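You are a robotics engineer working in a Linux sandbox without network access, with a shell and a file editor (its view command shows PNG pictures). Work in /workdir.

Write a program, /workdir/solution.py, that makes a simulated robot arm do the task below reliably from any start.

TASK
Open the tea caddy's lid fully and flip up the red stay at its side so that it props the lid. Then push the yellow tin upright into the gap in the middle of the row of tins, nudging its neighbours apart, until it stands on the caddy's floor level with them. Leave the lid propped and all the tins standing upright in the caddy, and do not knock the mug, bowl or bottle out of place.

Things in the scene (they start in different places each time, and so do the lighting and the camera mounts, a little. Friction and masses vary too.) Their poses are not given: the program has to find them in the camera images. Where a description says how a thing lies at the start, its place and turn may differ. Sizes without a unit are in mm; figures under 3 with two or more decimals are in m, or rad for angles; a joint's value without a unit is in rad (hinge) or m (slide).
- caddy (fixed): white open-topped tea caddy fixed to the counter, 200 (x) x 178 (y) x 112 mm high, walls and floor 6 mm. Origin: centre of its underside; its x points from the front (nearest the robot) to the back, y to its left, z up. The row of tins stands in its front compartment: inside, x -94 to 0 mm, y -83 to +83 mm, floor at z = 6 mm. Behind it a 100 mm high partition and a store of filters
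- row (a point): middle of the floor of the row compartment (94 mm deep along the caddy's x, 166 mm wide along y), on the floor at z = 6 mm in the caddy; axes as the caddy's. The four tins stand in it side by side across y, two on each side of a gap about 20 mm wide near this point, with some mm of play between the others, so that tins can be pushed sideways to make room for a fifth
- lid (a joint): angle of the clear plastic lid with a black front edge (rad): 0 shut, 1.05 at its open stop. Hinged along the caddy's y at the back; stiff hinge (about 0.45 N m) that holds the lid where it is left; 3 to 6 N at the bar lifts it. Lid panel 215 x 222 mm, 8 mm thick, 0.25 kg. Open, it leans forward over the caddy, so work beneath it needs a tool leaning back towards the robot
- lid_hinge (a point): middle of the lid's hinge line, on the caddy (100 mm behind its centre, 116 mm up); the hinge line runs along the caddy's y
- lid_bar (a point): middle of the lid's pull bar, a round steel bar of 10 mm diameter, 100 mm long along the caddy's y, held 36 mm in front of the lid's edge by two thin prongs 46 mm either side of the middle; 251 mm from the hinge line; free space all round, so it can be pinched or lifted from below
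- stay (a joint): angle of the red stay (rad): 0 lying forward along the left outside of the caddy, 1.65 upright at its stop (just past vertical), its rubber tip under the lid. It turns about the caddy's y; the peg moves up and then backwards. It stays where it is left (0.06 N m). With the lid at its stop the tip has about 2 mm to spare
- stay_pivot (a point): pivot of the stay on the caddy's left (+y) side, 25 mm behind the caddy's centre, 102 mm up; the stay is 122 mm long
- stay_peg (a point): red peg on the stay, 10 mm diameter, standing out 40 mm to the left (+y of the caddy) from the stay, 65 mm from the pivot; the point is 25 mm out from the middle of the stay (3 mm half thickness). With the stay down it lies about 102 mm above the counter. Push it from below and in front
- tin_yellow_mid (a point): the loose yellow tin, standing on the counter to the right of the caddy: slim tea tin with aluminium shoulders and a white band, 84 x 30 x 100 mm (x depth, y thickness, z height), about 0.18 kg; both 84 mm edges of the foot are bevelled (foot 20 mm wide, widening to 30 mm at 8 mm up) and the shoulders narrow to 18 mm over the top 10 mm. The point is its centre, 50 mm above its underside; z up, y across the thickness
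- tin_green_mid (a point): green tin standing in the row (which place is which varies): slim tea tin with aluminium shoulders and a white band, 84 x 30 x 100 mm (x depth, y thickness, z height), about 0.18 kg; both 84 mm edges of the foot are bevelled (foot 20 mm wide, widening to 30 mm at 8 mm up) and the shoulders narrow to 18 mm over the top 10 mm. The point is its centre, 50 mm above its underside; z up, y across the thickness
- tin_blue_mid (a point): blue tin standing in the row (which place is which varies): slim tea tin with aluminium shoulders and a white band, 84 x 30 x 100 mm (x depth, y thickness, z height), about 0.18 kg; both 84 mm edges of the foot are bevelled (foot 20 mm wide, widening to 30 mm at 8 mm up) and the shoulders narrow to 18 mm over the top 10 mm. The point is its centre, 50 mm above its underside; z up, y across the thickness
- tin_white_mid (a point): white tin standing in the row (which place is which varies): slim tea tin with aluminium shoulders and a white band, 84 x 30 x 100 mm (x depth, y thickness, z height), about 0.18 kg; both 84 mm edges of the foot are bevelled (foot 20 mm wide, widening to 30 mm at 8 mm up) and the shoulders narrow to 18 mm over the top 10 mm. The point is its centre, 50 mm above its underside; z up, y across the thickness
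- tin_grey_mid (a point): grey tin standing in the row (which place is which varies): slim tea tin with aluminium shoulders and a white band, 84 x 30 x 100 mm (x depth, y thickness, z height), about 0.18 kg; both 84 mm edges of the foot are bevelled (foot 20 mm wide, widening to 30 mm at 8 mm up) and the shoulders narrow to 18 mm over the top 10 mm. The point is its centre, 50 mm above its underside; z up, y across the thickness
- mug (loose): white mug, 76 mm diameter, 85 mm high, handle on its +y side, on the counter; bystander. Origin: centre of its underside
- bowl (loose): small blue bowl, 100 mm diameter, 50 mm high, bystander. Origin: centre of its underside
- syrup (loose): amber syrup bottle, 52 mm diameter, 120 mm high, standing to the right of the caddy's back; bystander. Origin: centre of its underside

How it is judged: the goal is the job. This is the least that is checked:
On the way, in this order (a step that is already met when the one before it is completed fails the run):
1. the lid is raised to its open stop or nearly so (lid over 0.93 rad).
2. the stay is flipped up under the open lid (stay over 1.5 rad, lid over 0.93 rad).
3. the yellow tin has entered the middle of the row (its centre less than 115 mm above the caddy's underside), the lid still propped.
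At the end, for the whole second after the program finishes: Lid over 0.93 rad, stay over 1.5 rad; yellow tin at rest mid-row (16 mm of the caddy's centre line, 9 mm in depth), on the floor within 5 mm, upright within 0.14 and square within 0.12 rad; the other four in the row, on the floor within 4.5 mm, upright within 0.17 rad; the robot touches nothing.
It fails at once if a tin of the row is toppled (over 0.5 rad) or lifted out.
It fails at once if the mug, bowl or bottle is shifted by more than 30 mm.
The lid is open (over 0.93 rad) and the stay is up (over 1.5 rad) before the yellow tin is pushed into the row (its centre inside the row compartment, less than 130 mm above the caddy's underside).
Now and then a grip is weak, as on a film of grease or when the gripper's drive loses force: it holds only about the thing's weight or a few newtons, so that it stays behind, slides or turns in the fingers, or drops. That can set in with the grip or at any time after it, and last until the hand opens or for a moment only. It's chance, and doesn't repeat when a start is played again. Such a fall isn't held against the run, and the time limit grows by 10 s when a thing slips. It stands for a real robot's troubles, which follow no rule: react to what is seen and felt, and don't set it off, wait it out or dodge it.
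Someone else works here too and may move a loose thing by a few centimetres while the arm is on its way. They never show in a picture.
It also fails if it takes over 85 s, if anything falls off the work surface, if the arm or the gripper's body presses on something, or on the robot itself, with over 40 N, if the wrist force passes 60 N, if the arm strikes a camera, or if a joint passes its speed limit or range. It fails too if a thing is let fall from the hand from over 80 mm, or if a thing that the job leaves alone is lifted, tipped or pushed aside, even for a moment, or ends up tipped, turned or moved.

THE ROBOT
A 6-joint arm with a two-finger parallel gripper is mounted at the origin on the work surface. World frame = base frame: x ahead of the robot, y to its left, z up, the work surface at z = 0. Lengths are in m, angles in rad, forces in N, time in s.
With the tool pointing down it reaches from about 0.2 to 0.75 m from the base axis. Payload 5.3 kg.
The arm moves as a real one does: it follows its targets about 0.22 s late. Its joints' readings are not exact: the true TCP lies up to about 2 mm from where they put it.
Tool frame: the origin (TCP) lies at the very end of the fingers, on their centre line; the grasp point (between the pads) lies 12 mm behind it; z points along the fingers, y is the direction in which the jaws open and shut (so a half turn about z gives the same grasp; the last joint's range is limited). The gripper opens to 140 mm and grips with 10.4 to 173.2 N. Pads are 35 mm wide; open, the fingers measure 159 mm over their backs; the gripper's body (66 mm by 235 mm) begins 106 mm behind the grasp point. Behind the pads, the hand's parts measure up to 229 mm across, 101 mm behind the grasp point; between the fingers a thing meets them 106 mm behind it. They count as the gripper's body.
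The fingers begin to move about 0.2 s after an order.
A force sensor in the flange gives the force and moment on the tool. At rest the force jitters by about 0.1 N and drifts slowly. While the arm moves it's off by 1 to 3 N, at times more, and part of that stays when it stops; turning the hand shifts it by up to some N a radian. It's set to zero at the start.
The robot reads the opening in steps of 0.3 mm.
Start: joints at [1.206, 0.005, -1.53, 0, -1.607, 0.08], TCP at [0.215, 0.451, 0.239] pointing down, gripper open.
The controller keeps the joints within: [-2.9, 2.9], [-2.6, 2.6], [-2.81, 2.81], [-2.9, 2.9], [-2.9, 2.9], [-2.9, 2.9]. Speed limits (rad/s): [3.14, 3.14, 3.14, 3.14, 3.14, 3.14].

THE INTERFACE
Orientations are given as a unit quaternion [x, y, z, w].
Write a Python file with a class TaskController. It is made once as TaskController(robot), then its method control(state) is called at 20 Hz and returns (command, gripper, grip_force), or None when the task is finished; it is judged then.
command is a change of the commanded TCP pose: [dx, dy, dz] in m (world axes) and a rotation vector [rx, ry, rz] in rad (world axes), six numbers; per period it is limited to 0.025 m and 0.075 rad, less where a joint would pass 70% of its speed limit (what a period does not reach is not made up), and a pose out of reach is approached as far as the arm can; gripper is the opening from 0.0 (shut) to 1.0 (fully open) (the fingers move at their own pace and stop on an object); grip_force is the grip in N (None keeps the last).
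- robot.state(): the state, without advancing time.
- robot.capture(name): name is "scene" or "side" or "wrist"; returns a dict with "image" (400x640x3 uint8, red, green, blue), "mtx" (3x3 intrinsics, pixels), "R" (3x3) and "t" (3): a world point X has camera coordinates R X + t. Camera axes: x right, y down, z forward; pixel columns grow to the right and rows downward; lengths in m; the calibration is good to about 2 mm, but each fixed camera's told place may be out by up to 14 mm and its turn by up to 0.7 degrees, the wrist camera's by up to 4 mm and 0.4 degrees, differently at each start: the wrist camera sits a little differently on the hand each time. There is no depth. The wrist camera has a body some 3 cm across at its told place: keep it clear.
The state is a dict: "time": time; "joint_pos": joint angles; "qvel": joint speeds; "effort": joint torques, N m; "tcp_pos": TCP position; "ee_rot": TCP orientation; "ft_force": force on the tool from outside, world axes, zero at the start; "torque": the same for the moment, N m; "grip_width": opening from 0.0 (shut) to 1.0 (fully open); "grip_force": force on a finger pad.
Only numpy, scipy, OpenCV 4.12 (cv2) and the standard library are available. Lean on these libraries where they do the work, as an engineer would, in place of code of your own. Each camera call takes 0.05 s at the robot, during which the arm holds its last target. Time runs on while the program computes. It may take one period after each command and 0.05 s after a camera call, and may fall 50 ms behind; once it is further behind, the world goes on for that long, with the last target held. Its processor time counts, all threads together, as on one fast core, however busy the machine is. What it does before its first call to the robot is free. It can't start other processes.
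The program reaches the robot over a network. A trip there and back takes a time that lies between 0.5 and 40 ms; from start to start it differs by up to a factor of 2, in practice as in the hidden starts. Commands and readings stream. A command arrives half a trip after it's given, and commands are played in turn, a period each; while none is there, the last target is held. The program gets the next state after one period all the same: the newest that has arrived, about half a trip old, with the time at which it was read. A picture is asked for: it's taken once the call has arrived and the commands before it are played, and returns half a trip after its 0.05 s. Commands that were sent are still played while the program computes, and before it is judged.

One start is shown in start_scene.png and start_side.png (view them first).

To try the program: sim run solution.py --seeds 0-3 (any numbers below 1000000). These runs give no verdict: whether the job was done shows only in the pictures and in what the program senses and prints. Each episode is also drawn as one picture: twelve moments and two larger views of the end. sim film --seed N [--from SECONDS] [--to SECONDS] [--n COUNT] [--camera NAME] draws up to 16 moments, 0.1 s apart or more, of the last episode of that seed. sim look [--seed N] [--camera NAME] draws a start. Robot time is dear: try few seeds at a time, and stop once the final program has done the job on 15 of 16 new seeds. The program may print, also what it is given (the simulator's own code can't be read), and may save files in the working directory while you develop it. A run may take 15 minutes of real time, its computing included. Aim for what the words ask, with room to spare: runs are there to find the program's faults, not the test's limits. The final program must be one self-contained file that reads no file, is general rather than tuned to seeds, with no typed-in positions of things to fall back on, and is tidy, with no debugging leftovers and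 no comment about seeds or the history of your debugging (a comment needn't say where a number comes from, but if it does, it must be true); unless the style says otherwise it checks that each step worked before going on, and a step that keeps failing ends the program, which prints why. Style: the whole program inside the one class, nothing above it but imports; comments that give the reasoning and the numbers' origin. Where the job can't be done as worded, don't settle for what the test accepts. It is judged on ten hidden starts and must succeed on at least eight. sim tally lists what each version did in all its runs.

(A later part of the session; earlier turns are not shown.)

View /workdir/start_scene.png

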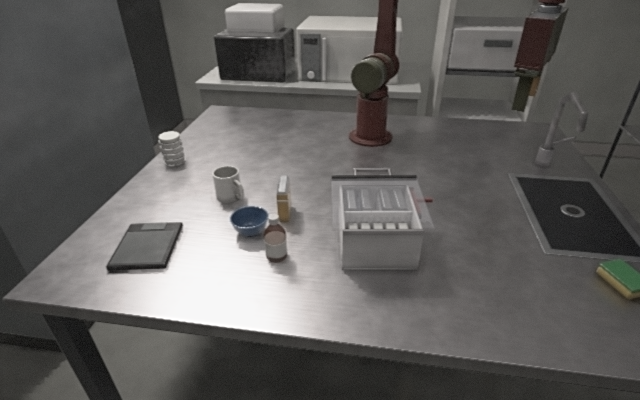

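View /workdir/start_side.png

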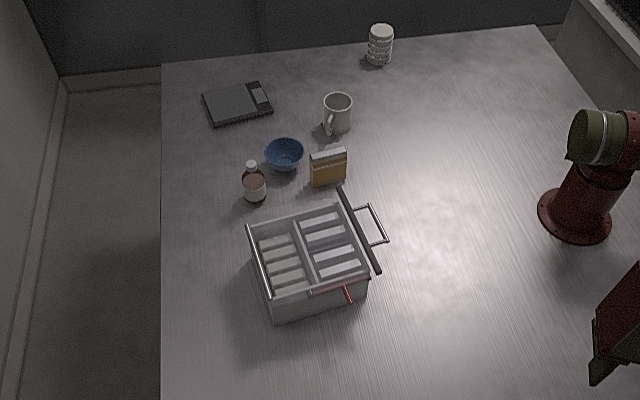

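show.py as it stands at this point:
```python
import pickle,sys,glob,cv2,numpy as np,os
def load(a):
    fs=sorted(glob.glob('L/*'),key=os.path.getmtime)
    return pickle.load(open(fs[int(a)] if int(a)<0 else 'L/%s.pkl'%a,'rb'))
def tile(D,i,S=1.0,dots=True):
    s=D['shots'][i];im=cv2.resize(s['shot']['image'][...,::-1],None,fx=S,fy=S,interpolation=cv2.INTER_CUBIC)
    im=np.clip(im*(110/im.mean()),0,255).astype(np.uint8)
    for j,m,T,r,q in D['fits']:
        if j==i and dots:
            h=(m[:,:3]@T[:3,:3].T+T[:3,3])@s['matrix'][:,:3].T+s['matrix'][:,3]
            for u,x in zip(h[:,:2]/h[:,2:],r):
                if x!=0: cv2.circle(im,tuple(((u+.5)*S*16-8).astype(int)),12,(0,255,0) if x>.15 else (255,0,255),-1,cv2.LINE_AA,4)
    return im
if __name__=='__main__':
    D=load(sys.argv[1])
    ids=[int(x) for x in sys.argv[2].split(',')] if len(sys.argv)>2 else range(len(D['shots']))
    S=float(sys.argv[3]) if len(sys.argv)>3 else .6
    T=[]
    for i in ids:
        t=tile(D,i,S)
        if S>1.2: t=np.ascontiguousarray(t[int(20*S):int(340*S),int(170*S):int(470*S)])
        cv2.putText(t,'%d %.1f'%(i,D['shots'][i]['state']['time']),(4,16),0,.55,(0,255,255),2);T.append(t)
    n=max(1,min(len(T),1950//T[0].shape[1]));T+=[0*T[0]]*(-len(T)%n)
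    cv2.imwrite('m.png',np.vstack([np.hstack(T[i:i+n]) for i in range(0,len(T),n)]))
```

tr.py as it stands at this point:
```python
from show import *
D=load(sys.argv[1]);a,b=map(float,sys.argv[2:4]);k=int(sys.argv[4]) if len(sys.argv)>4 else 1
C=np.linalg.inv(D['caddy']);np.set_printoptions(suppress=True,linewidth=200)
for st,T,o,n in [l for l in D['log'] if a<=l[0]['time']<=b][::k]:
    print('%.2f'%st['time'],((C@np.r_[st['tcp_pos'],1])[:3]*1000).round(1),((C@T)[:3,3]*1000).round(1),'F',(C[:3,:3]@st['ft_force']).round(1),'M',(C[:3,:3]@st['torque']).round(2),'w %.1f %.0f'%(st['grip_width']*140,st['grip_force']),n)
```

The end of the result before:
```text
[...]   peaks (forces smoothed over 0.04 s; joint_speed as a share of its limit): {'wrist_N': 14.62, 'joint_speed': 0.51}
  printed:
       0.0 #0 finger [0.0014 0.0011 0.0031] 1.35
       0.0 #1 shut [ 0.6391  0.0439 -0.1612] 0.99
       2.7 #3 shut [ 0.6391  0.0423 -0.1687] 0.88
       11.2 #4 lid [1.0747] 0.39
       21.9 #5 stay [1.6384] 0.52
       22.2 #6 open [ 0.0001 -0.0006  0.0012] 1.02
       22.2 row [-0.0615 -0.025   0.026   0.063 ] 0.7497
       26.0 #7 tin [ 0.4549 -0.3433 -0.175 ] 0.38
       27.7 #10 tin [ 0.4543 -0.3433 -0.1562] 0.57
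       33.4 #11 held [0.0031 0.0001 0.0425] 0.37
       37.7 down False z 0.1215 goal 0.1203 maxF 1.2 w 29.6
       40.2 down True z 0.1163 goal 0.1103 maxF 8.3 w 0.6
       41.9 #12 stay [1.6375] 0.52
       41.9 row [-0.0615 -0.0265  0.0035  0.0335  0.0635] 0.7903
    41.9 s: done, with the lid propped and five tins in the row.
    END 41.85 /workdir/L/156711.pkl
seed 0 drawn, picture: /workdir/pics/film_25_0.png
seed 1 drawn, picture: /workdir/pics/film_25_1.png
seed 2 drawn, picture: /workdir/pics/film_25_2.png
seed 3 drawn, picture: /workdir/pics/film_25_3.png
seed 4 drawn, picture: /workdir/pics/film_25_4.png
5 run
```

```bash
cd /workdir; cat > v1.py <<'E'
from show import *
T=[]
for a in ('156617','156026','156711','156080'):
    D=load(a);i=11;s=D['shots'][i];h=s['matrix']@np.r_[s['state']['tcp_pos'],1];u,v=(h[:2]/h[2]*5).astype(int)
    T.append(tile(D,i,5)[v-200:v+350,u-260:u+220])
U=[tile(load(a),6,2.5,False)[320:720,570:1050] for a in ('156617','156026','156711','156080')]
V=[tile(load(a),12,2.5,False)[320:720,570:1050] for a in ('156106','156026','156711','156080')]
cv2.imwrite('m.png',np.vstack([np.hstack(x) for x in (T,U,V)]))
E
python3 v1.py
```

View /workdir/m.png

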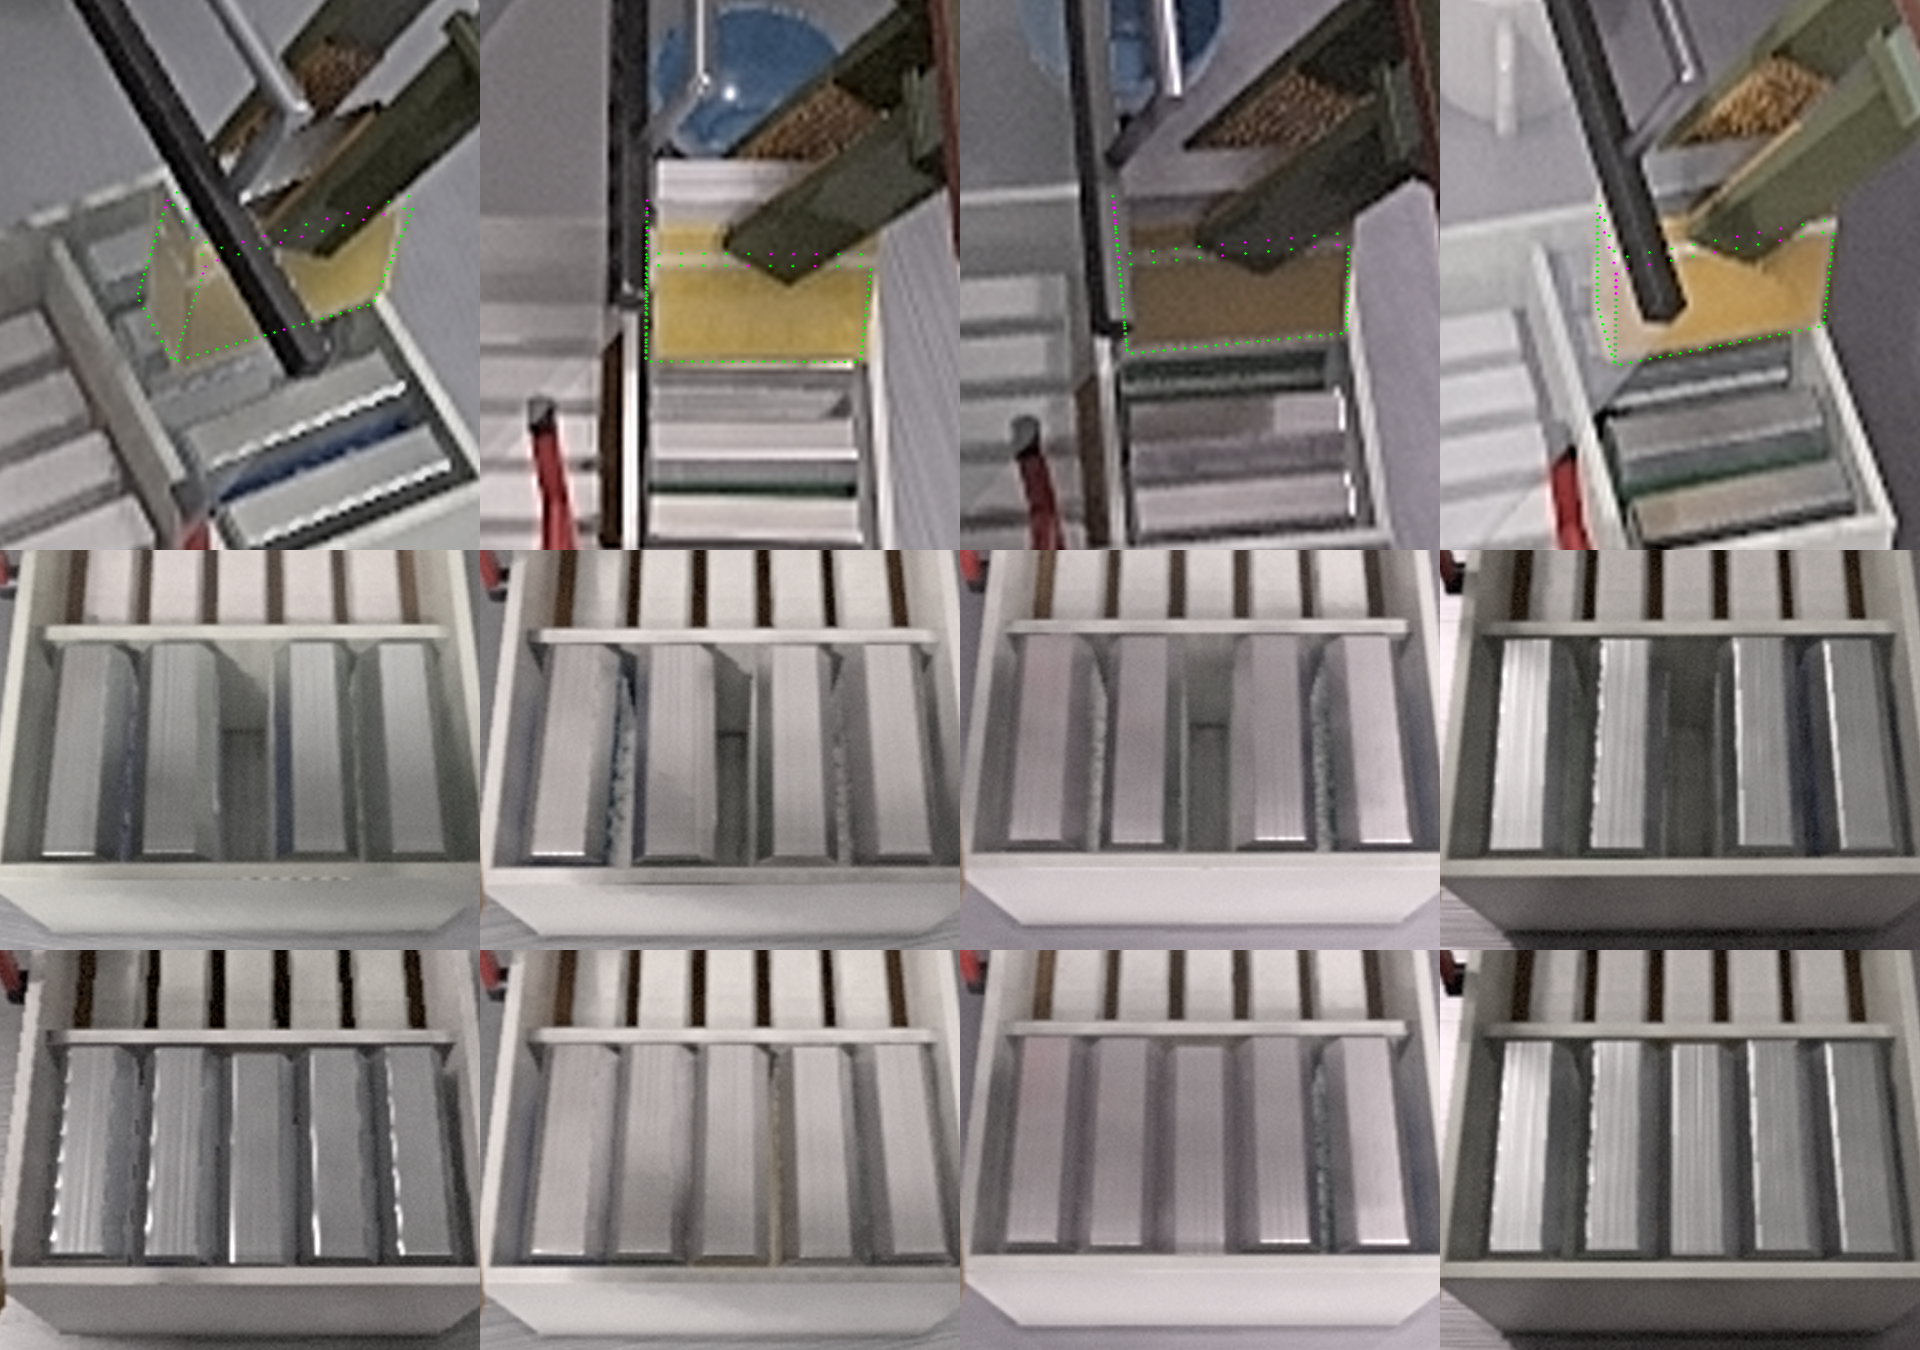

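```bash
cd /workdir; python3 tr.py 156617 28.8 33 2 | cut -c1-100; python3 tr.py 156617 37.3 38.8 2| cut -c1-100; sim film --seed 1 --from 29.3 --to 32.5 --n 12 --camera wrist
```

```text
28.84 [ -72.4 -433.7   76.7] [ -71.3 -434.2   75. ] F [-5.5  0.8 -2.2] M [ 0.19  1.51 -0.02] w 56.0 
28.94 [ -71.7 -433.9   76. ] [ -71.3 -434.2   75. ] F [-5.4  1.  -2.3] M [ 0.19  1.51 -0.03] w 56.0 
29.04 [ -71.4 -434.    75.8] [ -71.3 -434.2   75. ] F [-5.3  1.2 -2.3] M [ 0.18  1.51 -0.02] w 56.0 
29.14 [ -71.2 -434.1   75.8] [ -71.3 -434.2   75. ] F [-5.3  1.3 -2.3] M [ 0.2   1.52 -0.01] w 56.0 
29.24 [ -71.2 -434.1   75.6] [ -71.3 -434.2   75. ] F [-5.1  1.5 -2.5] M [ 0.21  1.51 -0.01] w 54.0 
29.34 [ -71.1 -434.1   75.6] [ -71.3 -434.2   75. ] F [-5.7  1.3 -2.3] M [-0.26  1.51 -0.36] w 30.8 
29.44 [ -71.2 -434.1   75.5] [ -71.3 -434.2   75. ] F [-5.5  0.9 -1.9] M [ 0.12  1.49 -0.07] w 29.6 
29.54 [ -71.2 -434.1   75.5] [ -71.3 -434.2   75. ] F [-5.4  0.8 -1.7] M [ 0.11  1.49 -0.06] w 29.6 
29.64 [ -71.2 -434.1   75.6] [ -71.3 -434.2   78.7] F [-5.5  1.  -1.8] M [ 0.11  1.47 -0.07] w 29.6 
29.74 [ -71.2 -434.1   75.6] [ -71.3 -434.2   89.3] F [-5.5  1.  -1.9] M [ 0.1   1.47 -0.08] w 29.6 
29.84 [ -70.6 -434.6   76.4] [ -71.3 -434.2  105.7] F [-5.6  1.2 -4.5] M [ 0.27  1.91 -0.  ] w 29.6 
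29.94 [ -70.  -434.8   80.7] [ -71.3 -434.2  126. ] F [-5.4  1.1 -5.7] M [ 0.24  1.93 -0.03] w 29.6 
30.04 [ -70.5 -434.1   92.1] [ -71.3 -434.2  148.2] F [-5.6  0.9 -5.2] M [ 0.26  1.95 -0.03] w 29.6 
30.14 [ -70.1 -434.4  109.5] [ -71.3 -434.2  169.8] F [-5.5  0.9 -5. ] M [ 0.23  1.88 -0.03] w 29.6 
30.24 [ -69.6 -434.7  129.4] [ -71.3 -434.2  188.4] F [-5.6  1.4 -3.8] M [ 0.23  1.83 -0.03] w 29.6 
30.34 [ -69.3 -434.9  150.1] [ -71.2 -432.1  202. ] F [-4.8  0.2 -4. ] M [ 0.23  1.8  -0.03] w 29.6 
30.44 [ -69.1 -435.   169.9] [ -70.7 -424.7  209.1] F [-4.3  0.6 -3. ] M [ 0.19  1.79 -0.04] w 29.6 
30.54 [ -69.4 -433.5  186.5] [ -69.8 -412.1  210. ] F [-6.  -0.6 -3.5] M [ 0.15  1.74 -0.08] w 29.6 
30.64 [ -69.6 -428.7  198.4] [ -68.6 -394.7  210. ] F [-6.   0.2 -2.3] M [ 0.12  1.72 -0.09] w 29.6 
30.74 [ -67.9 -421.4  208.5] [ -67.  -372.9  210. ] F [-6.  -0.9 -2.2] M [ 0.04  1.62 -0.15] w 29.6 
30.84 [ -66.8 -407.6  212.8] [ -65.3 -347.2  210. ] F [-5.7 -1.1 -2.4] M [ 0.05  1.72 -0.15] w 29.6 
30.94 [ -67.2 -386.5  211.8] [ -63.2 -318.3  210. ] F [-6.3  0.2 -5.1] M [0.27 1.94 0.03] w 29.6 50 
31.04 [ -65.8 -363.7  211.8] [ -61.  -286.9  210. ] F [-6.  -0.3 -4.1] M [ 0.1   1.81 -0.09] w 29.6 
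31.14 [ -63.9 -338.   212.2] [ -58.7 -253.8  210. ] F [-5.9 -0.4 -4.6] M [ 0.09  1.81 -0.09] w 29.6 
31.24 [ -61.9 -309.2  212.2] [ -56.3 -219.7  210. ] F [-5.9  0.2 -3.2] M [ 0.11  1.81 -0.08] w 29.6 
31.34 [ -59.9 -278.2  212. ] [ -54.  -185.6  210. ] F [-6.   0.  -3.4] M [ 0.1   1.81 -0.07] w 29.6 
31.44 [ -57.9 -245.6  211.6] [ -51.6 -152.3  210. ] F [-6.   0.5 -2.3] M [ 0.1   1.81 -0.04] w 29.6 
31.54 [ -56.  -212.5  211.1] [ -49.4 -120.6  210. ] F [-4.6  0.6 -4.2] M [ 0.1   1.81 -0.03] w 29.6 
31.64 [ -54.1 -179.7  210.7] [-47.4 -91.3 210. ] F [-4.8 -0.1 -4.8] M [ 0.11  1.83 -0.02] w 29.6 50 
31.74 [ -52.2 -147.9  210.4] [-45.5 -65.1 210. ] F [-6.3  0.  -3.1] M [ 0.11  1.82 -0.01] w 29.6 50 
31.84 [ -50.4 -117.9  210.3] [-44.  -42.7 210. ] F [-5.6  0.3 -3.3] M [0.1  1.81 0.01] w 29.6 50 _fe
31.94 [-48.6 -90.2 210.3] [-42.7 -24.6 210. ] F [-5.8  2.  -4.5] M [0.1  1.83 0.03] w 29.6 50 _fetch
32.04 [-46.9 -65.5 210.6] [-41.8 -11.3 210. ] F [-5.2  0.8 -4. ] M [0.11 1.82 0.04] w 29.6 50 _fetch
32.14 [-45.4 -44.3 211.3] [-41.2  -3.1 210. ] F [-5.1  1.1 -5.3] M [0.11 1.85 0.04] w 29.6 50 _fetch
32.24 [-44.  -27.2 213.7] [-41.   -0.3 210. ] F [-5.6  0.4 -3.8] M [0.11 1.84 0.06] w 29.6 50 _fetch
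32.34 [-42.9 -14.7 215.9] [-41.   -0.2 210. ] F [-5.7  1.8 -3.5] M [0.12 1.8  0.07] w 29.6 50 _fetch
32.44 [-42.3  -7.1 216.4] [-41.   -0.2 210. ] F [-5.1  1.6 -3.1] M [0.09 1.76 0.06] w 29.6 50 _fetch
32.54 [-41.6  -3.1 215.2] [-41.   -0.2 210. ] F [-5.5  0.7 -3.7] M [0.07 1.82 0.02] w 29.6 50 _fetch
32.64 [-41.3  -1.4 213.3] [-41.   -0.2 210. ] F [-5.1  0.2 -4.1] M [ 0.02  1.85 -0.01] w 29.6 50 _fe
32.74 [-41.2  -0.8 211.9] [-41.   -0.2 210. ] F [-5.7 -0.1 -3.4] M [ 0.    1.84 -0.01] w 29.6 50 _fe
32.84 [-41.1  -0.5 211. ] [-41.   -0.2 210. ] F [-5.6  0.3 -3.8] M [ 0.01  1.84 -0.01] w 29.6 50 _fe
37.33 [ -71.1 -434.    92.7] [ -71.3 -434.2   85. ] F [-5.8  1.1 -3.7] M [ 0.24  1.82 -0.03] w 29.6 
37.43 [ -71.1 -434.    90.2] [ -71.3 -434.2   82.5] F [-5.3  1.  -3.5] M [ 0.23  1.82 -0.01] w 29.6 
37.53 [ -71.1 -434.    87.6] [ -71.3 -434.2   80. ] F [-5.5  0.8 -3.5] M [ 0.22  1.81 -0.02] w 29.6 
37.63 [ -71.1 -434.1   85.2] [ -71.3 -434.2   77.5] F [-5.2  1.  -3.7] M [ 0.24  1.83 -0.03] w 29.6 
37.73 [ -71.1 -434.    82.6] [ -71.3 -434.2   75. ] F [-5.4  1.3 -3.8] M [ 0.24  1.81 -0.02] w 29.6 
37.83 [ -71.1 -434.    80.1] [ -71.3 -434.2   72.5] F [-5.8  0.8 -3.4] M [ 0.23  1.82 -0.03] w 29.6 
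37.93 [ -71.1 -434.    77.7] [ -71.3 -434.2   70. ] F [-5.9  1.3 -3.5] M [ 0.24  1.82 -0.02] w 29.6 
38.03 [ -70.9 -434.2   75.5] [ -70.9 -434.2   75.5] F [-7.5  1.1  4.2] M [0.32 1.02 0.08] w 29.6 50 
38.13 [ -69.7 -435.1   75.5] [ -70.9 -434.2   75.5] F [-9.   2.5 12.5] M [0.57 0.22 0.23] w 29.6 50 
38.23 [ -69.6 -435.1   75.5] [ -70.9 -434.2   75.5] F [-8.5  2.4  9.9] M [0.46 0.57 0.16] w 29.6 50 
38.33 [ -69.8 -435.    75.2] [ -70.9 -434.2   75.5] F [-6.8  0.2 -3.6] M [ 0.15  1.73 -0.09] w 32.0 
38.43 [ -69.7 -435.1   75.4] [ -70.9 -434.2   75.5] F [-5.  -0.4 -0.4] M [ 0.13  1.35 -0.08] w 51.0 
38.53 [ -70.1 -435.1   75.1] [ -70.9 -434.2   75.5] F [-5.5  1.1 -2. ] M [ 0.22  1.52 -0.01] w 55.4 
38.63 [ -70.8 -435.4   74.7] [ -71.5 -434.1   76.2] F [-5.4  1.1 -2.4] M [ 0.22  1.55 -0.01] w 56.0 
38.73 [ -71.1 -435.6   74.5] [ -76.1 -433.5   81.8] F [-5.1  0.7 -1.2] M [ 0.17  1.47 -0.04] w 56.0 
picture: /workdir/pics/part_0_1.png
```

View /workdir/pics/part_0_1.png

```bash
cd /workdir; cat > v1.py <<'E'
from show import *
T=[]
for a,i in (('156617',11),('156617',16),('215022',15)):
    D=load(a);s=D['shots'][i];h=s['matrix']@np.r_[s['state']['tcp_pos'],1];u,v=(h[:2]/h[2]*7).astype(int)
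    T.append(tile(D,i,7,False)[v-200:v+400,u-340:u+260])
cv2.imwrite('m.png',np.hstack(T))
E
python3 v1.py
```

View /workdir/m.png

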